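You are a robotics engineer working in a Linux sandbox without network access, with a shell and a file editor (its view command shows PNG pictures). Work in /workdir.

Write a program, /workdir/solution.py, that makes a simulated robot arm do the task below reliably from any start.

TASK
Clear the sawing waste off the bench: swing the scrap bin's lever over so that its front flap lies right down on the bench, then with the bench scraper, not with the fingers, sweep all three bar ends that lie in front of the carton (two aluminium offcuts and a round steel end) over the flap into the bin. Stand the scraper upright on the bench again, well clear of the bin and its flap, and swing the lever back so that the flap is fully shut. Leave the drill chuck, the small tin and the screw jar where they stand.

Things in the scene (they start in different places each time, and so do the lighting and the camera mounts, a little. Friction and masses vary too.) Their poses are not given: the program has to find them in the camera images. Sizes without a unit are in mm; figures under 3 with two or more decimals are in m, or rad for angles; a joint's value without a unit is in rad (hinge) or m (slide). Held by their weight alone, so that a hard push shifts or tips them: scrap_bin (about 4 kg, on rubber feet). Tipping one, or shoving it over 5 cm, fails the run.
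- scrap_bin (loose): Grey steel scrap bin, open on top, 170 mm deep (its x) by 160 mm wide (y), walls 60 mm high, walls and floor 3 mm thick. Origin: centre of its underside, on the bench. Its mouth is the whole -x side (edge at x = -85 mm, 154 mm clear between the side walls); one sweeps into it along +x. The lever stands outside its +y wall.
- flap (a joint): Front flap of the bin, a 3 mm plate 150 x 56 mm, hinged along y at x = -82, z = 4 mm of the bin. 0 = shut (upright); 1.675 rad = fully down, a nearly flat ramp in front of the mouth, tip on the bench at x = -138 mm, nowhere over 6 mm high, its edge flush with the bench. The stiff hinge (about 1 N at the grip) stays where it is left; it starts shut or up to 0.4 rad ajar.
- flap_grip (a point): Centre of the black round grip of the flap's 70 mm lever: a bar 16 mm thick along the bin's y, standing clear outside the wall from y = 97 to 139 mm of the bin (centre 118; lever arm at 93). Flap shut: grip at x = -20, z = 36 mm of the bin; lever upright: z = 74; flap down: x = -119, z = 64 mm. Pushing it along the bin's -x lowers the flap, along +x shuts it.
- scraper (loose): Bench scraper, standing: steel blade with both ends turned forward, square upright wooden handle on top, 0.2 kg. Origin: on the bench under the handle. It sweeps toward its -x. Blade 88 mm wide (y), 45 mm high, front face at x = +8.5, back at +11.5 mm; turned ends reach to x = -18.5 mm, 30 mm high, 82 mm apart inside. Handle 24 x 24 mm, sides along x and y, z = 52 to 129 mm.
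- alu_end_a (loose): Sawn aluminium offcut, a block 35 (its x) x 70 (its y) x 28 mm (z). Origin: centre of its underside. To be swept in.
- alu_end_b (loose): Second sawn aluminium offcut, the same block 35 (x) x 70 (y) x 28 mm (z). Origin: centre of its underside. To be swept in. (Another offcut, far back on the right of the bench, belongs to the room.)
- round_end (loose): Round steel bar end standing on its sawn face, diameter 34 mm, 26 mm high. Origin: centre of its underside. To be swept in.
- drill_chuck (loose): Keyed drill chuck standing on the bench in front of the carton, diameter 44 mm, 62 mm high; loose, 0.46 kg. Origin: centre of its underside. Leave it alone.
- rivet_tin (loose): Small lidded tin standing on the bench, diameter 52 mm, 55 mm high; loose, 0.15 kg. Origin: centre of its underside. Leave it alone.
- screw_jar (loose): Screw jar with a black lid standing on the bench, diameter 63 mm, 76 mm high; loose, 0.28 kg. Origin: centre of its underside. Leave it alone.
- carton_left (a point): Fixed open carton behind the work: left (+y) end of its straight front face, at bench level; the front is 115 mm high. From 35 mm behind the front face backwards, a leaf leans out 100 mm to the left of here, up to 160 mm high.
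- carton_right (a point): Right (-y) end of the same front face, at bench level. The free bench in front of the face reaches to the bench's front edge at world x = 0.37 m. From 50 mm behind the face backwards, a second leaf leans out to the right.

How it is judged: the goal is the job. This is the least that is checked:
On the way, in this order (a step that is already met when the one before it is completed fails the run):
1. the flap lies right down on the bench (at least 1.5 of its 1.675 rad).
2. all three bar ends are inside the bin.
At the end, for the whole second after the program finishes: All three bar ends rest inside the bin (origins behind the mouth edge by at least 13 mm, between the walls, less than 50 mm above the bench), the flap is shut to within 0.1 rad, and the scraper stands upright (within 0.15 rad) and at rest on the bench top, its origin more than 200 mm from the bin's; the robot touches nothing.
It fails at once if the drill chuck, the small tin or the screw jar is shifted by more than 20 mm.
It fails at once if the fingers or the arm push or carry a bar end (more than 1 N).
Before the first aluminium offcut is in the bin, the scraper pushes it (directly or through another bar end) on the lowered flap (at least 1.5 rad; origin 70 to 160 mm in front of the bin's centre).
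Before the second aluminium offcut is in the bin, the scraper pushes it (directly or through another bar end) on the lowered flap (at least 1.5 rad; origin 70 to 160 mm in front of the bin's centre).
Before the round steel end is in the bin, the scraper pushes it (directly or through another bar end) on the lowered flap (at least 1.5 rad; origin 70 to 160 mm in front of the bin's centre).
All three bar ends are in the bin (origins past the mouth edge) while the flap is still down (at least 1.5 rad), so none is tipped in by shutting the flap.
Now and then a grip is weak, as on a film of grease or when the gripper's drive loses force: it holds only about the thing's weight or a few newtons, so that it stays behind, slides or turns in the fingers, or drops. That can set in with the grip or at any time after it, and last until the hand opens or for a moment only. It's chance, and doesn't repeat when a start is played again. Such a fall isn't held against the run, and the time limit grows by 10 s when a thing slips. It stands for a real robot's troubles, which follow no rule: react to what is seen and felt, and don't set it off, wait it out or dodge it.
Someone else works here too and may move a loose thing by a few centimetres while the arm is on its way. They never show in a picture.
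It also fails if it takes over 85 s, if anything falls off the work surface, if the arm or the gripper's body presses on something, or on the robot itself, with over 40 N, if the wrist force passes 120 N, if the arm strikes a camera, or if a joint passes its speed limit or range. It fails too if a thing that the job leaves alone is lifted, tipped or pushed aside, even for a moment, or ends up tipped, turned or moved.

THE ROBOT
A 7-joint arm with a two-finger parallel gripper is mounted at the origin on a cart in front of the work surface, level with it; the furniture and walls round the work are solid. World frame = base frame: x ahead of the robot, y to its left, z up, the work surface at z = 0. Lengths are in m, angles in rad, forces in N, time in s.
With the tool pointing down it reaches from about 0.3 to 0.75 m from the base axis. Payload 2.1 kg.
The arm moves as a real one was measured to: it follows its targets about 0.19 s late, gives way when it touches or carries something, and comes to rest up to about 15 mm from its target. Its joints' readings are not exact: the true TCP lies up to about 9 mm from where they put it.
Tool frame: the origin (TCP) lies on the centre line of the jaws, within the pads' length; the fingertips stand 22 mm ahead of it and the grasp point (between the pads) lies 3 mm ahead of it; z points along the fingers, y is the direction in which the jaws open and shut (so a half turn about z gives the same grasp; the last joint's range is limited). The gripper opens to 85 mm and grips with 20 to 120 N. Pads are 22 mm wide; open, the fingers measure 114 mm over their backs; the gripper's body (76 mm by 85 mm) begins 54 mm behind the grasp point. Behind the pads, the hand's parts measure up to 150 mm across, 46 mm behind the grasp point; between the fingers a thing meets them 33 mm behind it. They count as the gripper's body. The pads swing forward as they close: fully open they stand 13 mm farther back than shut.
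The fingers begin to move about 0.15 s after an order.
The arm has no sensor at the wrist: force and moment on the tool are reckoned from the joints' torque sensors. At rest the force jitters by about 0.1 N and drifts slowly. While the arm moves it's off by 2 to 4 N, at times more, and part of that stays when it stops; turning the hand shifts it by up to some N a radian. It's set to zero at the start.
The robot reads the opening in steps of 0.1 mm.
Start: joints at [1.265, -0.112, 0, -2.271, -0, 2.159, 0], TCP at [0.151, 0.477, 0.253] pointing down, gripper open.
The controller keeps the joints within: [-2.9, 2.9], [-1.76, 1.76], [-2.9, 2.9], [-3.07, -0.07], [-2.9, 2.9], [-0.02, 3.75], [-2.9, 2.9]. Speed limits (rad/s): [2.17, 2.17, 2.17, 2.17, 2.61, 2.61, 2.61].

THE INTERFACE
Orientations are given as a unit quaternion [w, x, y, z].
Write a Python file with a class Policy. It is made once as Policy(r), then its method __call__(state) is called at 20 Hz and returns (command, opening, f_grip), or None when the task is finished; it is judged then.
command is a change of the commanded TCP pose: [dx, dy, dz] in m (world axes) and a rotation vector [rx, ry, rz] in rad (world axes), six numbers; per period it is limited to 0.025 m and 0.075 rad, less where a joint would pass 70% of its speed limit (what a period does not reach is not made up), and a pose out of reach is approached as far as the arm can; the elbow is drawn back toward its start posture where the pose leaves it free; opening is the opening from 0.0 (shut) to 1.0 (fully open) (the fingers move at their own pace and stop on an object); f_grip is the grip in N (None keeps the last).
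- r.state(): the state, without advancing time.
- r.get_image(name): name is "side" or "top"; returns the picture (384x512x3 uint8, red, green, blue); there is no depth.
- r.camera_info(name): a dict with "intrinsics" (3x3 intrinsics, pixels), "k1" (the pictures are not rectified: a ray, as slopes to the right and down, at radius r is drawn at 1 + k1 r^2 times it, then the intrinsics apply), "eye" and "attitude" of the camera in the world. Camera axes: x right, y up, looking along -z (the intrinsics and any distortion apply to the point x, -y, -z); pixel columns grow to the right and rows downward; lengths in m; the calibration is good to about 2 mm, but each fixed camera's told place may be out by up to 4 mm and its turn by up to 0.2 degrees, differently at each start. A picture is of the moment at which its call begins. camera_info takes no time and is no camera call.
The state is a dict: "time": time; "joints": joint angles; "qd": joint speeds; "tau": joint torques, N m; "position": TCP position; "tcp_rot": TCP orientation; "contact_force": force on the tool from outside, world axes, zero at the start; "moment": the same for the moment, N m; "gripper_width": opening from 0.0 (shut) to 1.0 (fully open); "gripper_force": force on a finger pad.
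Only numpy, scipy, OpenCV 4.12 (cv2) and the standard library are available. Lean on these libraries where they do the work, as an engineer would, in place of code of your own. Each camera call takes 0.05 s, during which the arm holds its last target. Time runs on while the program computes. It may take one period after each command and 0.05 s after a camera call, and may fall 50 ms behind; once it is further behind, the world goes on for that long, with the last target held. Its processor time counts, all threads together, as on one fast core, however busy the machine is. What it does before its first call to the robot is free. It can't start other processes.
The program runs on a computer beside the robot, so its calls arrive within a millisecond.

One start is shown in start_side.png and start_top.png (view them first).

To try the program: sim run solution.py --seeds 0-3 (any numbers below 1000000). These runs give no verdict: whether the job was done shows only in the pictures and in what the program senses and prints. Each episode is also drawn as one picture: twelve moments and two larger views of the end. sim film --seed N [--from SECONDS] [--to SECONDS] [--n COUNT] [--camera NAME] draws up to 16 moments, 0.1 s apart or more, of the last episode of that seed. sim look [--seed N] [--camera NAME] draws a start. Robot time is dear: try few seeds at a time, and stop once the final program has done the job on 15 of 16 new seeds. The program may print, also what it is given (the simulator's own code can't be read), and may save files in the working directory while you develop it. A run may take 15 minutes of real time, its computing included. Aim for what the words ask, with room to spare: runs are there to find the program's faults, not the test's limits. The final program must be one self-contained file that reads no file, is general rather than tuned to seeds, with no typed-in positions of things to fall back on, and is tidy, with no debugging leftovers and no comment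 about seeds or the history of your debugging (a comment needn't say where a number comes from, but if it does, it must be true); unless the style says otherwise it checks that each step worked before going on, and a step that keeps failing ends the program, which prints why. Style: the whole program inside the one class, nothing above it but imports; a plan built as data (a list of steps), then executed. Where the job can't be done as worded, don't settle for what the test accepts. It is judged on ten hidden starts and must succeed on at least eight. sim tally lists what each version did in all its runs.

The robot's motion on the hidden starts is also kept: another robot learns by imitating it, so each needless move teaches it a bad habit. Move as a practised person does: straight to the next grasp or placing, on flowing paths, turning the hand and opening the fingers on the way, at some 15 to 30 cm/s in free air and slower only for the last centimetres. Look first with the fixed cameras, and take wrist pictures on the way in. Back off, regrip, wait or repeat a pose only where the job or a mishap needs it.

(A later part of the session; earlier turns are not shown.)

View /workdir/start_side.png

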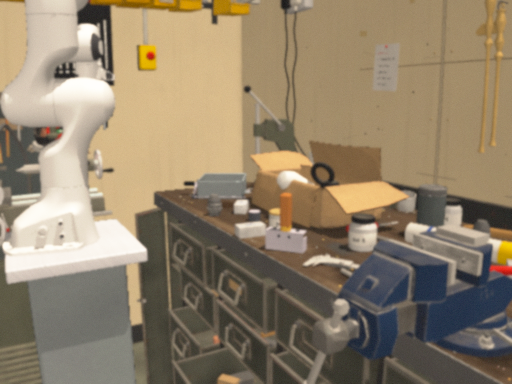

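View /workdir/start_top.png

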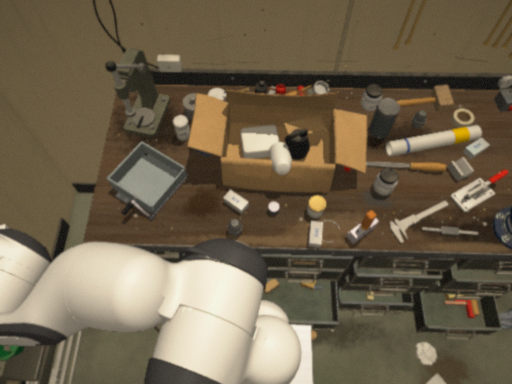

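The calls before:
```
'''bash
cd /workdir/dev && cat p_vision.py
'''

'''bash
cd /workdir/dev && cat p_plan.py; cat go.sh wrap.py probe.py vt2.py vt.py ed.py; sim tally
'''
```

```text
    # ------------------------------------------------------------------ geometry

    @staticmethod
    def pose(position=(0, 0, 0), turn=(0, 0, 0)):
        """4x4 transform(s) from position(s) and rotation vector(s)."""
        position, turn = np.broadcast_arrays(np.asarray(position, float), np.asarray(turn, float))
        out = np.zeros(position.shape[:-1] + (4, 4))
        out[..., :3, :3] = Rotation.from_rotvec(np.array(turn)).as_matrix()
        out[..., :3, 3] = position
        out[..., 3, 3] = 1
        return out

    def flat(self, x, y, yaw, z=0.0):
        """Transform(s) of something upright."""
        x, y, yaw, z = np.broadcast_arrays(x, y, yaw, z)
        return self.pose(np.stack([x, y, z], -1), np.multiply.outer(yaw, [0, 0, 1]))

    @staticmethod
    def apply(pose, points):
        return np.asarray(points) @ np.swapaxes(pose[..., :3, :3], -1, -2) + (
            pose[:3, 3] if pose.ndim == 2 else pose[:, None, :3, 3])

    @staticmethod
    def yaw(pose):
        return np.arctan2(pose[1, 0], pose[0, 0])

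    @staticmethod
    def distance(a, b):
        return np.linalg.norm(a[:2, 3] - b[:2, 3])

    @staticmethod
    def around(pose, span):
        return pose[0, 3] - span, pose[0, 3] + span, pose[1, 3] - span, pose[1, 3] + span

    @staticmethod
    def wrap(angle, period=2 * np.pi):
        return (angle + period / 2) % period - period / 2

    def hinged(self, angle):
        """Pose of the flap with its lever in the bin's frame."""
        return self.pose(self.HINGE, np.multiply.outer(angle, [0, -1, 0]))

    def build_models(self):
        """Every thing as upright prisms (mm), each with the (tint, shine) of its sides and top."""
        def box(x0, x1, y0, y1, z0, z1, paint):
            return np.array([[x0, y0], [x1, y0], [x1, y1], [x0, y1]]), z0, z1, paint

        def can(radius, z0, z1, paint):
            a = np.linspace(0, 2 * np.pi, 20, endpoint=False)
            return radius * np.c_[np.cos(a), np.sin(a)], z0, z1, paint

        grey, steel, wood = ((1, 0), (1, 0)), ((1, 0), (1, 1)), ((-1, 0), (-1, 0))
        dark, yellow = ((1, -1), (1, -1)), ((-1, 0), (-1, 1))
        block = [box(-17.5, 17.5, -35, 35, 0, 28, steel)]
        shapes = {
            "bin": [box(-85, 85, -80, -77, 0, 60, grey), box(-85, 85, 77, 80, 0, 60, grey),
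                    box(82, 85, -80, 80, 0, 60, grey), box(-85, 85, -80, 80, 0, 3, grey),
                    box(-88, 60, 80, 96, 0, 3, grey)],
            "flap": [box(-1.5, 1.5, -75, 75, 0, 56, grey), box(55, 69, 97, 139, 25, 39, grey)],
            "scraper": [box(8.5, 11.5, -44, 44, 0, 45, grey), box(-18.5, 8.5, -44, -41, 0, 30, grey),
                        box(-18.5, 8.5, 41, 44, 0, 30, grey), box(-12, 11.5, -44, 44, 42, 45, steel),
                        box(-11, 11, -11, 11, 47, 129, wood)],
            "block_1": block, "block_2": block,
            "round": [can(17, 0, 26, steel)],
            "chuck": [can(19, 0, 14, dark), can(22, 14, 40, dark), can(12, 40, 62, dark)],
            "tin": [can(25, 0, 48, grey), can(26, 48, 55, yellow)],
            "jar": [can(31.5, 0, 56, grey), can(26, 62, 76, dark)],
        }
        models = {name: self.build_model(prisms) for name, prisms in shapes.items()}
        rim = np.array([[-85, -78.5, 60], [83.5, -78.5, 60], [83.5, 78.5, 60], [-85, 78.5, 60]]) / 1000
        models["bin"].edges = np.vstack([self.thin_line(a, b) for a, b in zip(rim, rim[1:])])
        lever = self.thin_line(np.array([0, 0.093, 0]), np.array([0.062, 0.093, 0.032]), 10)
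        models["flap"].edges = np.vstack([models["flap"].edges, lever])
        return models

    @staticmethod
    def thin_line(start, end, count=24):
        """Edge points for a bright part that is only about a pixel wide."""
        along = (end - start) / np.linalg.norm(end - start)
        return np.array([np.r_[point, along, 0, 0, 1, 0, 0, -1, 0, 1]
                         for point in np.linspace(start, end, count + 2)[1:-1]])

    @staticmethod
    def build_model(prisms):
        """Corners and face planes of each prism, and points along all edges."""
        solids, edges = [], []
        up = np.array([0.0, 0.0, 1.0])
        for outline, z0, z1, paint in prisms:
            low, high = (np.c_[outline, np.full(len(outline), z)] / 1000 for z in (z0, z1))
            along = np.roll(low, -1, 0) - low
            out = np.cross(along, up) / np.linalg.norm(along, axis=1, keepdims=True)
            normals = np.vstack([out, up, -up])
            solids.append(Record(low=low, high=high, paint=paint, normals=normals,
                                 offsets=np.sum(normals * np.vstack([low, high[0], low[0]]), 1)))
            for i in range(len(low)):
                for start, step, other, smooth in ((low[i], along[i], -up, 0), (high[i], along[i], up, 0),
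                                                   (low[i], high[i] - low[i], out[i - 1], len(low) > 4)):
                    length = np.linalg.norm(step)
                    count = min(int(length / 0.0045), 14)
                    edges += [np.r_[start + step * (k + 0.5) / count, step / length, out[i], other, smooth, 0]
                              for k in range(count)]
        return Record(solids=solids, edges=np.array(edges))

    @staticmethod
    def joint_frames(state):
        """The base's and the seven joints' frames, from the arm's modified DH table."""
        links = ((0, 0.333, 0), (0, 0, -1), (0, 0.316, 1), (0.0825, 0, 1),
                 (-0.0825, 0.384, -1), (0, 0, 1), (0.088, 0, 1))
        frames = [np.eye(4)]
        for (a, d, twist), angle in zip(links, state["joints"]):
            c, s, keep = np.cos(angle), np.sin(angle), 1 - abs(twist)
            frames.append(frames[-1] @ [[c, -s, 0, a], [s * keep, c * keep, -twist, -twist * d],
                                        [s * twist, c * twist, keep, keep * d], [0, 0, 0, 1]])
        return np.array(frames)

    def arm_spheres(self, state):
        """Centres and radii of spheres that cover the arm, to tell what it hides."""
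        frames, hand = self.joint_frames(state), self.hand_pose(state)
        half = 0.0425 * state["gripper_width"] + 0.010
        rods = [(frames[2], (0, 0, -0.07), (0, 0, 0.07), 0.075), (frames[3], (0, 0, -0.3), (0, 0, -0.05), 0.07),
                (frames[4], (0, 0, -0.052), (0, 0, 0.052), 0.062), (frames[5], (0, 0, -0.33), (0, 0.02, -0.2), 0.066),
                (frames[5], (0, 0.03, -0.2), (0, 0.08, 0), 0.052), (frames[6], (0, 0, -0.07), (0, 0, 0.01), 0.058),
                (frames[7], (0, 0, -0.04), (0, 0, 0.08), 0.056), (hand, (0, 0, -0.15), (0, 0, -0.08), 0.046),
                (hand, (0, -0.045, -0.055), (0, 0.045, -0.055), 0.025)]
        rods += [(hand, (0, side * (half + 0.008), -0.04), (0, side * half, 0.012), 0.015) for side in (-1, 1)]
        return np.vstack([np.c_[self.apply(frame, np.linspace(a, b, 6)), np.full(6, radius)]
                          for frame, a, b, radius in rods])

    def hand_pose(self, state):
        return self.pose(state["position"], Rotation.from_quat(state["tcp_rot"], scalar_first=True).as_rotvec())

    # ------------------------------------------------------------------ vision

    def camera(self, name):
        info = self.robot.camera_info(name)
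        turn = Rotation.from_quat(info["attitude"], scalar_first=True).as_rotvec()
        return Record(pose=self.pose(info["eye"], turn), matrix=np.array(info["intrinsics"]), k1=info["k1"])

    @staticmethod
    def project(camera, points):
        local = (points - camera.pose[:3, 3]) @ camera.pose[:3, :3]
        u, v = -local[..., 0] / local[..., 2], local[..., 1] / local[..., 2]
        scale = camera.matrix[0, 0] * (1 + camera.k1 * (u * u + v * v))
        return np.stack([u * scale + camera.matrix[0, 2], v * scale + camera.matrix[1, 2]], -1).astype(np.float32)

    @staticmethod
    def unproject(camera, pixel, z):
        """Where the ray through a pixel meets the height z."""
        u, v = cv2.undistortPoints(np.array([[pixel]], float), camera.matrix, np.array([camera.k1, 0, 0, 0]))[0, 0]
        ray = camera.pose[:3, :3] @ [u, -v, -1]
        return camera.pose[:3, 3] + ray * (z - camera.pose[2, 3]) / ray[2]

    @staticmethod
    def sample(image, pixels):
        return cv2.remap(image, pixels, None, cv2.INTER_CUBIC, borderMode=cv2.BORDER_REPLICATE)

    def bench_grid(self, step=0.004):
        """Points of the bench top within the arm's reach; rows run along x."""
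        x, y = np.meshgrid(np.arange(self.BENCH_EDGE, self.REACH, step), np.arange(-0.5, 0.5, step), indexing="ij")
        return np.stack([x, y, np.zeros_like(x)], -1)

    def look(self, name):
        """Take a picture. Its `tint` is +1 on bare metal, 0 on the bench (lit or shaded) and -1 on
        wood, yellow and cardboard; `shine` is 1 where it is much brighter than the bench."""
        state, camera = self.robot.state(), self.cameras[name]
        image = self.robot.get_image(name).astype(np.float32)
        soft = cv2.GaussianBlur(image, (3, 3), 0.6)
        if not hasattr(camera, "bench"):
            bench = self.sample(soft, self.project(camera, self.bench_grid()[5:45])).reshape(-1, 3)
            ratio = np.log(np.maximum(bench[:, 2], 1) / np.maximum(bench[:, 0], 1))
            camera.bench = np.median(bench[ratio < np.percentile(ratio, 70)], 0)
            camera.metal = 0.68 * (np.percentile(ratio, 92) - np.log(camera.bench[2] / camera.bench[0]))
        red, green, blue = cv2.split(soft / camera.bench + 0.08)
        hue = np.log(blue / red) / camera.metal
        weights = np.array([[0.12, 0.12, 0.12], [-2 * camera.bench[2] / camera.bench[0], 0, 2]])
        return Record(name=name, camera=camera, state=state, arm=self.arm_spheres(state), contrast=cv2.transform(image, weights),
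                      hue=hue, tint=np.clip(hue, -1, 1), shine=np.clip(np.log(green) / 0.7, 0, 1))

    def hidden(self, view, points, things):
        """Which points are behind the arm or behind one of the things, a name -> pose dict."""
        eye = view.camera.pose[:3, 3]
        rays = points - eye
        lengths = np.linalg.norm(rays, axis=1, keepdims=True)
        centres = view.arm[:, :3] - eye
        along = rays / lengths @ centres.T
        out = np.any((np.sum(centres ** 2, 1) - along ** 2 < view.arm[:, 3] ** 2) & (along < lengths), 1)
        for name, pose in things.items():
            local = self.apply(np.linalg.inv(pose), np.vstack([points, eye]))
            for solid in self.models[name].solids:
                above = local @ solid.normals.T - solid.offsets + 0.0003
                near, far = above[:-1], above[-1]
                cut = near / (near - far)
                out |= np.where(near > 0, cut, 0).max(1) < np.where(far > 0, np.where(near > 0, -1, cut), 1).min(1)
        return out

    def outline(self, view, name, pose):
        """The edge points of a thing that the view shows, their normals in the picture,
        and the share of its edges that nothing else hides."""
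        edges = self.models[name].edges
        sight = self.apply(np.linalg.inv(pose), view.camera.pose[:3, 3]) - edges[:, :3]
        first, second = np.sum(sight * edges[:, 6:9], 1) > 0, np.sum(sight * edges[:, 9:12], 1) > 0
        edges = edges[np.where(edges[:, 12] > 0, first != second, first | second)]
        points = self.apply(pose, edges[:, :3])
        own = ~self.hidden(Record(camera=view.camera, arm=view.arm[:0]), points, {name: pose})
        unsure = self.missing | self.unchecked & set(self.PIECES) | {name}
        seen = own & ~self.hidden(view, points, {k: v for k, v in self.things.items() if k not in unsure})
        edges = edges[seen]
        along = (self.project(view.camera, self.apply(pose, edges[:, :3] + 0.005 * edges[:, 3:6]))
                 - self.project(view.camera, points[seen]))
        normals = along[:, ::-1] * np.float32([1, -1]) / (np.linalg.norm(along, axis=1, keepdims=True) + 1e-6)
        return Record(view=view, points=edges[:, :3], normals=normals, thin=edges[:, 13] > 0,
                      share=seen.sum() / own.sum())

    def edge_support(self, outline, poses):
        """For each pose, the summed contrast across the outline's edge points."""
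        if not len(outline.points):
            return np.zeros(len(poses))
        pixels = self.project(outline.view.camera, self.apply(poses, outline.points))
        across = outline.normals * np.where(outline.thin, np.float32(1.6), np.float32(0.8))[:, None]
        left, right = (self.sample(outline.view.contrast, pixels + side * across) for side in (1, -1))
        step = left - right
        if outline.thin.any():
            ridge = 2 * self.sample(outline.view.contrast, pixels) - left - right
            step = np.where(outline.thin[:, None], np.maximum(ridge, 0) * np.float32([2, 1]), step)
        return np.log1p(np.sum(step * step, -1) / 150).sum(-1)

    def fit(self, outlines, poses_of, span, rounds=14):
        """The parameters within +-span whose poses lay the outlines best on the pictures' edges,
        and the mean support of an edge point there."""
        count = sum(len(o.points) for o in outlines)
        if count < 8:
            return np.zeros(len(span)), 0.0

        def cost(parameters):
            poses = poses_of(*parameters)
            return -sum(self.edge_support(o, poses) for o in outlines) / count

        best = differential_evolution(cost, [(-s, s) for s in span], x0=np.zeros(len(span)), popsize=12, tol=0,
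                                      maxiter=rounds, vectorized=True, updating="deferred", polish=False, rng=0)
        return best.x, -best.fun

    def support_near(self, outline, pose):
        """Mean edge support at a pose, allowing for a pixel's error."""
        nudges = np.array([(u, v) for u in (-0.002, 0, 0.002) for v in (-0.002, 0, 0.002)])
        poses = self.pose(nudges @ outline.view.camera.pose[:3, :2].T) @ pose
        return self.edge_support(outline, poses).max() / len(outline.points)

    def scan(self, view, name, pose, span, turns=(-0.36, -0.18, 0, 0.18, 0.36)):
        """Search a view's edges for a thing within +-span of a pose, where there is room for it: (pose, support)."""
        if len(self.outline(view, name, pose).points) < 10:
            return pose, 0.0
        sight = pose[:2, 3] - view.camera.pose[:2, 3]
        sight /= np.linalg.norm(sight)
        across, along = (grid.ravel() for grid in np.meshgrid(
            np.arange(-span, span, 0.003), np.arange(-span, span, 0.009 if view.name == "side" else 0.003)))
        places = pose[:2, 3] + np.outer(along, sight) + np.outer(across, [sight[1], -sight[0]])
        poses, supports = [], []
        for turn in [0] if name in self.RADIUS else np.multiply(turns, 0.4 if name == "bin" else 1):
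            outline = self.outline(view, name, pose @ self.flat(0, 0, turn))
            keep = slice(None, None, len(outline.points) // 40 + 1)
            outline = Record(view=view, **{part: getattr(outline, part)[keep] for part in ("points", "normals", "thin")})
            poses.append(self.flat(*places.T, self.yaw(pose) + turn, pose[2, 3]))
            supports.append(self.edge_support(outline, poses[-1]) / max(len(outline.points), 10))
        poses, supports = np.concatenate(poses), np.concatenate(supports)
        for other in set(self.PIECES) - self.unchecked - self.missing - {name}:
            reach = (0.012, 0.012) if other == "round" else (0.0175, 0.035)
            local = self.apply(np.linalg.inv(self.things[other]), poses[:, :3, 3])[:, :2]
            supports[np.linalg.norm(np.maximum(np.abs(local) - reach, 0), axis=1) < 0.012] = 0
        if name in self.PIECES:
            corners = self.apply(np.linalg.inv(self.things["bin"]) @ poses, self.models[name].solids[0].low)
            beyond = (corners[..., 0] > 0.086) | (corners[..., 0] > -0.08) & (np.abs(corners[..., 1]) > 0.081)
            supports[beyond.any(1)] = 0
        best, support = self.refine([view], name, poses[np.argmax(supports)], 0.006 if view.name == "side" else 0.003)
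        return best, support * (self.outline(view, name, best).share > 0.45)

    def refine(self, views, name, pose, span=0.005):
        """Fit the place and turn of a standing thing to the edges in the views."""
        turn = 1e-9 if name in self.RADIUS else 10 * span if name == "bin" else 40 * span

        def poses_of(x, y, yaw):
            return pose @ self.flat(x, y, yaw)

        best, support = self.fit([self.outline(v, name, pose) for v in views], poses_of, (span, span, turn))
        return poses_of(*best), support

    def paint(self, camera, name, pose, corner, shape):
        """The tint, shine and cover that a thing would have in a window of the picture."""
        canvas = np.zeros(shape + (3,), np.float32)
        parts = [(solid, pose) for solid in self.models[name].solids]
        if name == "bin":
            parts += [(solid, pose @ self.hinged(self.flap_angle)) for solid in self.models["flap"].solids]
        for solid, frame in parts:
            pixels = self.project(camera, self.apply(frame, np.vstack([solid.high, solid.low]))) - corner
            pixels = np.int32(16 * pixels)
            for face, colour in zip((pixels, pixels[:len(solid.high)]), solid.paint):
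                cv2.fillConvexPoly(canvas, cv2.convexHull(face), colour + (1,), shift=4)
        return canvas

    def search(self, view, name, area, yaws=None):
        """Match a thing's silhouette to the top view within an area (x0, x1, y0, y1).
        Gives the score, about 1 for a clear view, and the pose."""
        camera = view.camera
        if yaws is None:
            yaws = [0] if name in self.RADIUS else np.arange(0, np.pi, np.pi / 14)
        x0, x1, y0, y1 = area
        centre = ((x0 + x1) / 2, (y0 + y1) / 2)
        origin = self.project(camera, np.array([*centre, 0.0]))
        allowed = self.project(camera, np.array([[x0, y0, 0], [x0, y1, 0], [x1, y1, 0], [x1, y0, 0]])) - origin
        half, slack = {"bin": 60, "scraper": 36, "jar": 26}.get(name, 20), int(np.abs(allowed).max()) + 1
        allowed = cv2.fillConvexPoly(np.zeros((2 * slack + 1,) * 2, np.uint8), np.int32(allowed + slack), 1)
        corner = np.round(origin).astype(int) - half
        size = (2 * (half + slack) + 1,) * 2
        behind = cv2.getRectSubPix(self.off_bench(view), size, tuple(map(float, corner + half)))
        taken = behind > 0
        for other, pose in self.things.items():
            if other not in {name, "flap", "bin"} | self.missing:
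                taken |= self.paint(camera, other, pose, corner - slack, size)[..., 2] > 0
        tint, shine = (cv2.getRectSubPix(layer, size, tuple(map(float, corner + half))) * ~taken
                       for layer in (view.tint, view.shine))
        inner = tint + 0.3 * (behind == 2)
        best = (-np.inf, None)
        for yaw in yaws:
            want, bright, cover = cv2.split(
                self.paint(camera, name, self.flat(*centre, yaw), corner, (2 * half + 1,) * 2))
            ring = cv2.dilate(cover, np.ones((5, 5))) - cover
            score = (cv2.matchTemplate(inner.astype(np.float32), want / cover.sum(), cv2.TM_CCORR)
                     - cv2.matchTemplate(np.abs(tint), 0.8 * ring / ring.sum(), cv2.TM_CCORR))
            if bright.any():
                kernel = bright / np.abs(bright).sum() - 0.5 * bright.max() * ring / ring.sum()
                score += 0.5 * cv2.matchTemplate(shine, kernel, cv2.TM_CCORR)
            _, peak, _, at = cv2.minMaxLoc(score, allowed)
            if peak > best[0]:
                best = (peak, self.flat(*self.unproject(camera, origin + at - slack, 0)[:2], yaw))
        return best[0] / self.FULL_MATCH.get(name, 1.2), best[1]

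    def off_bench(self, view):
        """Mask of what the top view shows in front of the bench's edge (1) and of the arm (2)."""
        if not hasattr(view, "mask"):
            view.mask = np.zeros(view.tint.shape, np.uint8)
            front = [[self.BENCH_EDGE, 0.7, 0], [self.BENCH_EDGE, -0.7, 0], [0.1, -0.7, 0], [0.1, 0.7, 0]]
            cv2.fillConvexPoly(view.mask, np.int32(self.project(view.camera, np.array(front))), 1)
            depths = -self.apply(np.linalg.inv(view.camera.pose), view.arm[:, :3])[:, 2]
            radii = view.arm[:, 3] / depths * view.camera.matrix[0, 0]
            for pixel, radius in zip(self.project(view.camera, view.arm[:, :3]), radii):
                cv2.circle(view.mask, tuple(map(int, pixel)), int(radius), 2, -1)
        return view.mask

    def search_strip(self, view, name, y0, y1, depth=0.0):
        """The best match on the strip of bench from its edge to `depth` behind the carton's front."""
        cuts = np.linspace(y0, y1, int((y1 - y0) / 0.24) + 2)
        return max((self.search(view, name, (self.BENCH_EDGE + 0.01, self.carton.x + depth, a - 0.01, b + 0.01))
                    for a, b in zip(cuts, cuts[1:])), key=lambda match: match[0])

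    def find_carton(self, view):
        """The carton's front face (its line, x at its middle, y of its ends): the near side of the big cardboard patch."""
        grid = self.bench_grid()
        card = np.clip(-self.sample(view.tint, self.project(view.camera, grid)), 0, 0.45)
        width = round(self.CARTON_WIDTH / 0.004)
        band, before = (cv2.blur(card, (width, rows), anchor=(0, 0))[:, :-width] for rows in (8, 3))
        row = 3 + np.argmax((band[3:] - before[:-3]).max(1))
        first = np.argmax(band[row + 2] + band[row + 6])
        last = first + width
        if band[row, first] - before[row - 3, first] < 0.08:
            raise RuntimeError("the carton is not to be seen")
        near = cv2.blur(card, (5, 1))[row - 6:row + 10, first:last]
        rows = row - 3 + np.argmax(near[3:-1] + near[4:] - near[2:-2] - near[1:-3], 0)
        foot = np.c_[grid[0, first:last, 1], grid[rows, 0, 0] - 0.002] * 1000
        along_y, along_x, y, x = cv2.fitLine(np.float32(foot), cv2.DIST_HUBER, 3, 0.01, 0.001).ravel()
        slope = along_x / along_y
        x = (x - slope * y) / 1000
        right, left = grid[0, [first, last - 1], 1]
        return Record(x=x + slope * (left + right) / 2, line=(slope, x), right=right, left=left)

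    def align_side_camera(self, side, names, spans):
        """Shift and swing the side camera until it agrees with the top camera on where things stand."""
        outlines = [(self.outline(side, name, self.things[name]), self.things[name]) for name in names]
        whole = Record(view=side, points=np.vstack([self.apply(pose, o.points) for o, pose in outlines]),
                       normals=np.vstack([o.normals for o, _ in outlines]),
                       thin=np.concatenate([o.thin for o, _ in outlines]))
        axes, middle = side.camera.pose[:3, :2].T, whole.points.mean(0)

        def poses_of(*change):
            change = np.array(change).T
            return self.pose(change[..., :2] @ axes + middle, change[..., 2:] @ axes) @ self.pose(-middle)

        change, _ = self.fit([whole], poses_of, spans, rounds=12)
        side.camera.pose = np.linalg.inv(poses_of(*change)) @ side.camera.pose

    def fit_flap(self, views, bin_pose, angle, span):
        """The flap's angle within +-span of a guess, and its support."""
        angles = np.clip(angle + np.linspace(-span, span, 21), -0.05, 1.72)
        outlines = [self.outline(view, "flap", bin_pose @ self.hinged(angle)) for view in views]
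        support = sum(self.edge_support(o, bin_pose @ self.hinged(angles)) for o in outlines)
        return angles[np.argmax(support)], np.max(support) / max(sum(len(o.points) for o in outlines), 20)

    def measure_flap(self, top):
        """The flap's angle, whatever it is, in the top view."""
        return max((self.fit_flap([top], self.things["bin"], guess, 0.15) for guess in np.linspace(0.05, 1.6, 7)),
                   key=lambda fit: fit[1])[0]

    def grip_angle(self, side):
        """The angle of a nearly shut flap, from the height of the black grip in the side view."""
        angles = np.arange(-0.15, 0.7, 0.01)
        bar = self.apply(self.things["bin"] @ self.hinged(angles), self.GRIP + np.outer(np.arange(-3, 4), [0, 0.003, 0]))
        middle, above, below = (self.sample(side.contrast, self.project(side.camera, bar + [0, 0, z]))[..., 0].mean(1)
                                for z in (0, 0.011, -0.011))
        return angles[np.argmax(above + below - 2 * middle + np.minimum(above, below) - middle)]

    def set_flap(self, angle):
        self.flap_angle = angle
        self.things["flap"] = self.things["bin"] @ self.hinged(angle)

    def survey(self):
        """Find everything in one picture from each camera."""
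        top, side = views = [self.look("top"), self.look("side")]
        self.carton = self.find_carton(top)
        front = (self.carton.right - 0.03, self.carton.left + 0.03)
        bench = (-0.48, self.carton.left + 0.05, 0.05)
        strips = {"bin": (self.carton.left + 0.1, self.carton.left + 0.33, 0.08), "tin": bench, "scraper": bench,
                  "jar": bench, "block_1": front, "block_2": front, "round": front, "chuck": front}
        matches = {name: self.search_strip(top, name, *strip) for name, strip in strips.items()}
        while matches:
            name = max(matches, key=lambda key: matches[key][0])
            score, pose = matches.pop(name)
            self.scores[name]=score
            if score < 0.4 and name != "scraper":
                raise RuntimeError(f"the {name} is not to be seen")
            self.things[name], _ = self.refine([top], name, pose, 0.012 if name == "bin" else 0.005)
            for other, (_, rival) in matches.items():
                if self.distance(pose, rival) < 0.06:
                    matches[other] = self.search_strip(top, other, *strips[other])
        self.align_side_camera(side, self.PIECES + self.GUARDED, (0.016, 0.016, 1e-9, 1e-9))
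        self.face_bin(views)
        self.things["scraper"], support = self.find_scraper(views, self.things["scraper"])
        self.scores['ss']=support
        if support < 1.3:
            raise RuntimeError("the scraper is not to be seen")
        for name in self.PIECES + ("chuck",):
            if self.outline(top, name, self.things[name]).share < 0.8:
                guesses = self.things[name], self.scan(side, name, self.things[name], 0.035, self.HALF_TURN)[0]
                self.things[name], _ = max((self.refine(views, name, guess) for guess in guesses), key=lambda fit: fit[1])
        self.align_side_camera(side, self.things, (0.002, 0.002, 0.009, 0.009))
        for view in views:
            for name, pose in self.things.items():
                outline = self.outline(view, name, pose)
                if outline.share > (0.85 if view is top else 0.5):
                    self.support[view.name, name] = self.support_near(outline, pose)

    def face_bin(self, views):
        """Of the bin's quarter turns that open toward the bar ends, keep the one whose lever and flap show."""
        start, fits = self.things["bin"], []
        toward = start[:3, 3] - self.things["round"][:3, 3]
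        for quarter in range(4):
            pose = start @ self.flat(0, 0, quarter * np.pi / 2)
            if pose[:3, 0] @ toward > 0:
                _, pose = self.search(views[0], "bin", self.around(pose, 0.03), self.yaw(pose) + np.arange(-2, 3) / 12)
                pose, rim = self.refine(views[:1], "bin", pose, 0.009)
                pose, rim = self.refine(views[:1], "bin", pose, 0.003)
                self.things["bin"] = pose
                fits.append((rim + self.fit_flap(views, pose, 0.2, 0.25)[1], pose))
        self.scores['binm']=sorted(f[0] for f in fits)
        self.things["bin"] = max(fits, key=lambda fit: fit[0])[1]
        self.set_flap(np.clip(self.grip_angle(views[1]), 0, 0.45))

    def find_scraper(self, views, guess):
        """Fit the standing scraper where its orange handle shows from the side, near the guess if that agrees.
        In doubt about front and back, it faces the bin. Gives the pose and its support."""
        top, side = views
        spots = self.bench_grid(0.005)[:52].reshape(-1, 3)
        across = side.camera.pose[:3, 0]

        def hue(heights, offsets=(0,)):
            points = np.array([offset * across + [0, 0, z] for z in heights for offset in offsets])
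            return np.clip(self.sample(side.hue, self.project(side.camera, spots[:, None] + points)), -2.5, 1).mean(1)

        shaft = (0.06, 0.075, 0.09, 0.105, 0.12)
        score = hue(shaft, (-0.02, 0.02)) + hue((0.137,)) / 2 + hue((0.015, 0.036)) - 2.5 * hue(shaft)
        spot = self.flat(*spots[np.argmax(score), :2], 0)
        self.scores['hd']=self.distance(spot, guess)
        if self.distance(spot, guess) > 0.05:
            guess, _ = self.scan(side, "scraper", spot, 0.03, self.HALF_TURN)
        fits = [self.refine(views, "scraper", guess @ self.flat(0, 0, turn + lean))
                for turn in (0, np.pi) for lean in (-0.17, 0.17)]
        toward = self.things["bin"][:3, 3] - guess[:3, 3]
        pose, _ = max(fits, key=lambda fit: fit[1] + 0.15 * (fit[0][:3, 0] @ toward < 0))
        return self.refine(views, "scraper", pose, 0.003)
```

```text

    # ------------------------------------------------------------------ planning the sweeps

    def in_bin_frame(self, name):
        return (np.linalg.inv(self.things["bin"]) @ self.things[name])[:3, 3]

    def in_bin(self, name):
        x, y, _ = self.in_bin_frame(name)
        return name not in self.missing and -0.079 + self.half_depth(name) < x < 0.085 and abs(y) < 0.077

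    @staticmethod
    def gaps(centre, heading, half_length, half_width, rows):
        """Distances from rectangles (complex centres) to circles (rows of x, y, radius)."""
        local = (rows[:, 0] + 1j * rows[:, 1] - centre[..., None]) * np.exp(-1j * heading)[..., None]
        along, across = np.abs(local.real) - half_length, np.abs(local.imag) - half_width
        return (np.hypot(np.maximum(along, 0), np.maximum(across, 0)) + np.minimum(np.maximum(along, across), 0)
                - rows[:, 2])

    def obstacles(self, piece):
        """Rows of x, y, radius and wanted clearance for all that a sweep has to miss."""
        rows = [(*self.things[name][:2, 3], self.RADIUS[name], 0.024) for name in self.GUARDED]
        for name in self.PIECES:
            if name != piece and not self.in_bin(name):
                spots = [(0, 0, 0)] if name == "round" else [(0, -0.02, 0), (0, 0, 0), (0, 0.02, 0)]
                rows += [(x, y, 0.02, 0.010) for x, y, _ in self.apply(self.things[name], spots)]
        walls = [(x, y, 0) for x in (-0.085, -0.06, -0.035, -0.01, 0.015) for y in (-0.08, 0.08)]
        lever = [(-0.119, 0.093, 0), (-0.119, 0.13, 0)]
        rows += [(x, y, 0.003, 0.012) for x, y, _ in self.apply(self.things["bin"], walls + lever)]
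        rows += [(np.polyval(self.carton.line, y) + 0.005, y, 0.005, 0.008)
                 for y in (self.carton.left, self.carton.right)]
        return np.array(rows)

    def resting_place(self, piece, depth):
        """Where in the bin a piece is to end up: behind it the earlier ones, blocks to one side and the
        round end to the other, so that there is room even if both blocks come in end first."""
        filled = min([0.080] + [self.in_bin_frame(name)[0] - self.half_depth(name) for name in self.PIECES
                                if name != piece and self.in_bin(name)])
        side = 1 if self.things["chuck"][0, 3] > (self.BENCH_EDGE + self.carton.x) / 2 else -1
        return max(filled - 0.006 - depth, -0.064 + depth), side * (-0.02 if piece == "round" else 0.016)

    def half_depth(self, name):
        """Half a piece's extent along the bin."""
        turn = self.yaw(self.things[name]) - self.yaw(self.things["bin"])
        return 0.017 if name == "round" else 0.0175 * abs(np.cos(turn)) + 0.035 * abs(np.sin(turn))

    def plan_sweep(self, piece):
        """The best of the ways to take a piece squarely on one of its faces and steer it into the bin."""
        ahead = self.apply(self.things["bin"], [-0.138, 0, 0]) - self.things[piece][:3, 3]
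        ahead = np.arctan2(ahead[1], ahead[0]) if np.linalg.norm(ahead) > 0.08 else self.yaw(self.things["bin"])
        if piece == "round":
            return self.shape_sweep(piece, Record(heading=ahead, skew=1.5, depth=0.017, width=0.017, gap=0.016,
                                                  play=0.008, bend=0.04))
        ways = []
        for quarter, way in enumerate((Record(depth=0.0175, width=0.035, gap=0.035, play=0.0006, bend=0.035, skew=0.16),
                                       Record(depth=0.035, width=0.0175, gap=0.013, play=0.006, bend=0.07, skew=0.06))):
            off = self.wrap(self.yaw(self.things[piece]) + quarter * np.pi / 2 - ahead, np.pi)
            if abs(off) < (1.3, 0.9)[quarter]:
                way.heading = ahead + off
                ways.append(self.shape_sweep(piece, way))
        return min(ways, key=lambda sweep: sweep.cost + 3 * (sweep.depth > 0.02))

    def shape_sweep(self, piece, way):
        """Optimise a spline of the piece's place and the scraper's heading for clearance and easy steering."""
        start, bin_pose = self.things[piece][:2, 3], self.things["bin"]
        goal = self.apply(bin_pose, [*self.resting_place(piece, way.depth), 0])[:2]
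        obstacles = self.obstacles(piece)
        corners = self.apply(bin_pose, [(-0.138, -0.075, 0), (-0.138, 0.075, 0)])
        corners = np.c_[corners[:, :2], np.zeros(2), np.full(2, 0.010)]

        via = [start]
        for x, y, radius, _ in sorted(obstacles[:len(self.GUARDED)], key=lambda row: row[1]):
            if start[1] + 0.04 < y < goal[1]:
                front, rear = (self.BENCH_EDGE - 0.01, x - radius), (x + radius, self.carton.x)
                via.append([np.mean(max(front, rear, key=np.diff)), y])
        mouth = self.apply(bin_pose, [-0.12, 0, 0])[:2]
        via = np.array(via + [mouth] * int(self.in_bin_frame(piece)[0] < -0.15) + [goal])
        run = np.r_[0, np.cumsum(np.linalg.norm(np.diff(via, axis=0), axis=1))]
        count, samples = 6 + int(run[-1] / 0.07), 60
        knots = np.r_[0, 0, 0, np.linspace(0, 1, count - 2), 1, 1, 1]
        basis = BSpline(knots, np.eye(count), 3)(np.linspace(0, 1, samples))
        guess = np.c_[[np.interp(np.convolve(knots[1:-1], np.ones(3) / 3, "valid") * run[-1], run, axis)
                       for axis in via.T]]
        headings = np.arctan2(*np.gradient(guess, axis=1)[::-1])
        headings[0] = way.heading
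        first = np.r_[guess[0, 1:-1], guess[1, 1:-1], 0.1 * headings[:-1], 0]

        def unpack(values):
            xs, ys, turns, shift = np.split(values, np.cumsum([count - 2, count - 2, count - 1]), 1)
            one = np.ones((len(values), 1))
            place = (np.hstack([start[0] * one, xs, goal[0] * one]) @ basis.T
                     + 1j * np.hstack([start[1] * one, ys, goal[1] * one]) @ basis.T)
            heading = np.hstack([10 * turns, self.yaw(bin_pose) * one]) @ basis.T
            origin = place + np.exp(1j * heading) * (0.0085 - way.depth + 1j * shift)
            origin = np.c_[origin[:, 0] - way.gap * np.exp(1j * heading[:, 0]), origin]
            return place, heading, origin, shift

        def crowding(centre, heading, half_length, half_width, rows):
            return np.maximum(rows[:, 3] - self.gaps(centre, heading, half_length, half_width, rows), 0).max(-1)

        def residuals(values):
            place, heading, origin, shift = unpack(values)
            facing = np.c_[heading[:, 0], heading]
            blade = origin + 0.0035 * np.exp(1j * facing)
            reach = blade.real + 0.015 * np.abs(np.cos(facing)) + 0.044 * np.abs(np.sin(facing))
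            beside = np.clip((self.carton.left + 0.04 - blade.imag) / 0.03, 0, 1) * np.clip(
                (blade.imag - self.carton.right + 0.04) / 0.03, 0, 1)
            tight = np.c_[crowding(blade, facing, 0.015, 0.044, obstacles),
                          beside * np.maximum(reach + 0.008 - np.polyval(self.carton.line, blade.imag), 0)]
            tight += 2 * np.maximum(tight - np.repeat([0.011, 0.007], samples + 1), 0)
            tight[:, [0, samples + 1]] *= 2
            step = np.diff(place) * np.exp(-0.5j * (heading[:, 1:] + heading[:, :-1]))
            length = np.maximum(step.real, 0.2 * run[-1] / samples)
            return np.c_[tight / 0.008,
                         crowding(place, heading, way.depth, way.width, np.vstack([obstacles, corners])) / 0.008,
                         np.maximum(self.BENCH_EDGE + 0.045 - place.real, 0) / 0.02,
                         step.imag / np.sqrt(length) * way.bend / 0.0013,
                         np.diff(heading) / np.sqrt(length) * way.bend * 6,
                         (step.real * samples / run[-1] - 1) * 0.4,
                         (heading[:, 0] - way.heading) / way.skew,
                         np.maximum(np.abs(heading[:, 0] - way.heading) - 5 * way.skew, 0) / 0.02, shift / way.play]

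        def jacobian(values):
            rows = residuals(values + np.vstack([np.zeros(len(values)), 1e-6 * np.eye(len(values))]))
            return (rows[1:] - rows[0]).T / 1e-6

        best = least_squares(lambda values: residuals(values[None])[0], first, jacobian, x_scale=0.01,
                             max_nfev=18, ftol=0.005)
        place, heading, origin, _ = (part[0] for part in unpack(best.x[None]))
        blade = np.c_[origin.real, origin.imag, np.r_[heading[0], heading] - np.pi]
        turn = heading + (np.pi / 2 if way.depth > 0.02 else 0)
        return Record(cost=best.cost, depth=way.depth, blade=blade, piece=np.c_[place.real, place.imag, turn], heading=heading, skew=heading[0]-way.heading)
#!/bin/bash
# usage: go.sh seeds [extra patch file]
cd /workdir/dev; cat p_head.py p_main.py p_vision.py p_plan.py wrap.py $2 > trial.py
cd /workdir; sim run dev/trial.py --seeds $1 > dev/last.log; cat dev/last.log
python3 - <<'P'
import re,os
for blk in re.split(r'(?m)^(?=seed \d+:)',open('/workdir/dev/last.log').read()):
    a=re.match(r'seed (\d+):',blk);b=re.search(r'/workdir/dev/runs/r_\d+.pkl',blk)
    if a and b: os.rename(b.group(0),f'/workdir/dev/runs/s{a.group(1)}.pkl')
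P


import pickle, zlib, time as _time, traceback
Base = Policy
class Spy:
    def __init__(s, r): s.r=r; s.pics=[]
    def state(s): return s.r.state()
    def camera_info(s,n): return s.r.camera_info(n)
    def get_image(s,n):
        st=s.r.state(); im=s.r.get_image(n); s.pics.append((n,st,im[110:290,70:450].copy(),{k:v.copy() for k,v in s.p.things.items()},s.p.holding,s.p.errors.copy(),s.p.depth)); return im
class Policy(Base):
    def __init__(s, r):
        s.spy=Spy(r); s.spy.p=s; s.log=[]; s.notes=[]
        Base.__init__(s,s.spy)
    def note(s,*a):
        t='%.2f '%s.state['time']+' '.join(str(np.round(x,3)) if isinstance(x,(float,np.ndarray,np.floating)) else str(x) for x in a)
        s.notes.append(t)
        if a[0] not in ('track','rev') and not (a[0]=='reloc' and not a[6]): print(t)
    def __call__(s, st):
        t=_time.process_time()
        try: out=Base.__call__(s,st)
        except Exception: print(traceback.format_exc()); out=None
        s.log.append(dict(state=s.state,goal=s.goal.copy(),miss=getattr(s,'miss',np.zeros(6)),bias=s.bias.copy(),here=s.here(),cpu=_time.process_time()-t,cmd=None if out is None else out[0]))
        if out is None or (s.state['time']>83 and not hasattr(s,'dumped')):
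            s.dumped=1
            for n in('top','side'): s.spy.get_image(n)
            name='/workdir/dev/runs/r_%d.pkl'%zlib.crc32(repr(s.spy.camera_info('top')).encode())
            pickle.dump(dict(log=s.log,pics=s.spy.pics,notes=s.notes,info={n:s.spy.camera_info(n) for n in('top','side')},side=s.cameras['side'].pose,carton=getattr(s,'carton',None)),open(name,'wb'));print(name)
        return out

class Policy(Policy):
    def park_scraper(s):
        for y in (0.06,-0.02,-0.09):
            yield from s.carry(s.goals([0.503,y,0.008],-np.pi/2),set())
            yield from s.wait(.5)
            rest=s.force();s.pressing=True
            yield from s.follow([s.goal+[.04,0,0,0,0,0]],.02,lambda:(rest-s.force())[0]>5)
            s.note('probe',y,s.here()[0]+.044,s.carton.x,rest-s.force())
            s.pressing=False
            yield from s.follow([np.r_[0.5,s.goal[1:]]],.05)
        yield from Base.park_scraper(s)
from vt import *
import glob,multiprocessing as mp
def one(s):
    p=mk(s);p.scores={}
    try: p.survey()
    except RuntimeError as e: return s,str(e),None
    T=p.things;c=p.carton;A,B=sorted(p.PIECES[:2],key=lambda n:-T[n][1,3]);v=p.look('top')
    row=[c.x,c.right,c.left,c.line[0],*T[A][:2,3],*T[B][:2,3],*T['round'][:2,3],*T['chuck'][:2,3],*T['tin'][:2,3],*T['jar'][:2,3],*T['scraper'][:2,3],p.yaw(T['scraper']),*T['bin'][:2,3],p.yaw(T['bin']),p.flap_angle,p.scores[A],p.scores[B],p.scores['chuck'],p.scores['jar'],p.scores['scraper'],p.scores['tin'],p.scores['binm'][-1]-p.scores['binm'][0],p.outline(v,A,T[A]).share,p.outline(v,'chuck',T['chuck']).share,p.scores['ss'],p.scores['hd'],p.refine([v,p.look('side')],A,T[A],.002)[1]]
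    return s,row,(T,c,p.flap_angle)
names='cx cr cl slope Ax Ay Bx By Rx Ry Cx Cy Tx Ty Jx Jy Sx Sy Syaw bx by byaw flap sA sB sC sJ sS sT binm shA shC ss hd supA'.split()
if __name__=='__main__':
    S=sorted(int(f[6:-4]) for f in glob.glob('data/s*.pkl'))
    R=mp.Pool(4).map(one,S)
    for s,r,x in R:
        if x is None: print('FAIL',s,r)
    R=[r for r in R if r[2]];M=np.array([r[1] for r in R]);ids=np.array([r[0] for r in R])
    for k,n in enumerate(names):
        o=np.argsort(M[:,k]);print(n,' '.join(f'{M[i,k]:.3f}({ids[i]})' for i in o[:3]),'...',f'{np.median(M[:,k]):.3f} ...',' '.join(f'{M[i,k]:.3f}({ids[i]})' for i in o[-3:]))
    pickle.dump({r[0]:r[2] for r in R},open('scenes.pkl','wb'))
import sys,time
from common import *
cv2.setNumThreads(1)
exec(open('p_head.py').read()+open('p_vision.py').read())
class Fake:
    def __init__(s,d): s.d=d
    def state(s): return s.d['state']
    def get_image(s,n): return s.d[n][0]
    def camera_info(s,n): return s.d[n+'_info']
def mk(s):
    p=Policy();p.robot=Fake(load(s));p.models=p.build_models();p.cameras={n:p.camera(n) for n in('top','side')};p.things={};p.support={};p.missing=set();p.unchecked=set();p.flap_angle=.2
    return p
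def draw(p,view,img,box,f=4):
    x0,y0,x1,y1=box
    o=cv2.resize(img[y0:y1,x0:x1],None,fx=f,fy=f,interpolation=cv2.INTER_CUBIC)
    for n,T in p.things.items():
        ol=p.outline(view,n,T)
        for q in p.project(view.camera,p.apply(T,ol.points)):
            cv2.circle(o,tuple(np.int32(((q-[x0,y0]+.5)*f-.5)*4)),3,(0,255,0) if n!='chuck' else (255,0,0),-1,shift=2)
    return o
if __name__=='__main__':
  ims=[];ims2=[];res={}
  for s in range(32):
    p=mk(s);p.scores={};e0=p.cameras['side'].pose[:3,3].copy();t=time.time();p.survey();t=time.time()-t;c=p.carton
    print(s,f'c {c.x:.3f} {c.right:.3f} {c.left:.3f} {c.line[0]:.3f}',' '.join(f'{k[:2]}{v:.2f}' for k,v in p.scores.items() if np.isscalar(v)),np.round(p.scores['binm'][-2:],2),round(np.degrees(p.yaw(p.things['bin']))),round(p.flap_angle,2),p.scores['sm'],((p.cameras['side'].pose[:3,3]-e0)*1000).round(1),round(t,2))
    res[s]=(p.things,p.carton,p.flap_angle)
    ims.append(draw(p,p.look('top'),p.robot.d['top'][0],(90,130,410,255),3))
    ims2.append(draw(p,p.look('side'),p.robot.d['side'][0],(165,160,395,270),4))
  pickle.dump(res,open('scenes.pkl','wb'))
  for g in range(3):
    save(f'o{g}',np.vstack([np.hstack(ims[12*g+i:12*g+i+2]) for i in range(0,12 if g<2 else 8,2)]))
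    save(f'p{g}',np.vstack([np.hstack(ims2[12*g+i:12*g+i+2]) for i in range(0,12 if g<2 else 8,2)]))
class F:
    def __init__(s,n): s.n=n;s.s=open(n).read()
    def rep(s,a,b):
        assert s.s.count(a)==1,(s.s.count(a),a)
        s.s=s.s.replace(a,b);return s
    def between(s,a,b,new):
        assert s.s.count(a)==1,(s.s.count(a),a)
        i=s.s.index(a);j=s.s.index(b,i) if b else len(s.s)
        s.s=s.s[:i]+new+s.s[j:];return s
    def save(s): open(s.n,'w').write(s.s)
version 1, dev/capture.py: 32 runs, on seeds 0-31; peak wrist force 0 N, highest fall 0 mm, largest shift of a thing to be left alone 0 mm
version 2, dev/ident.py: 1 runs, on seeds 0; peak wrist force 1 N, highest fall 0 mm, largest shift of a thing to be left alone 0 mm
version 3, dev/trial.py: 1 runs, on seeds 6; peak wrist force 22 N, highest fall 0 mm, largest shift of a thing to be left alone 0 mm
version 4, dev/trial.py: 1 runs, on seeds 6; peak wrist force 15 N, highest fall 0 mm, largest shift of a thing to be left alone 0 mm
version 5, dev/trial.py: 1 runs, on seeds 0; peak wrist force 35 N, highest fall 2 mm, largest shift of a thing to be left alone 0 mm
version 6, dev/trial.py: 1 runs, on seeds 8; peak wrist force 11 N, highest fall 0 mm, largest shift of a thing to be left alone 0 mm
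version 7, dev/trial.py: 4 runs, on seeds 4-5,28-29; peak wrist force 13 N, highest fall 0 mm, largest shift of a thing to be left alone 0 mm
version 8, dev/trial.py: 6 runs, on seeds 100-105; peak wrist force 18 N, highest fall 29 mm, largest shift of a thing to be left alone 43 mm
version 9, dev/capture.py: 64 runs, on seeds 100,200-262; peak wrist force 0 N, highest fall 0 mm, largest shift of a thing to be left alone 0 mm
The program as it stands hasn't run.
```

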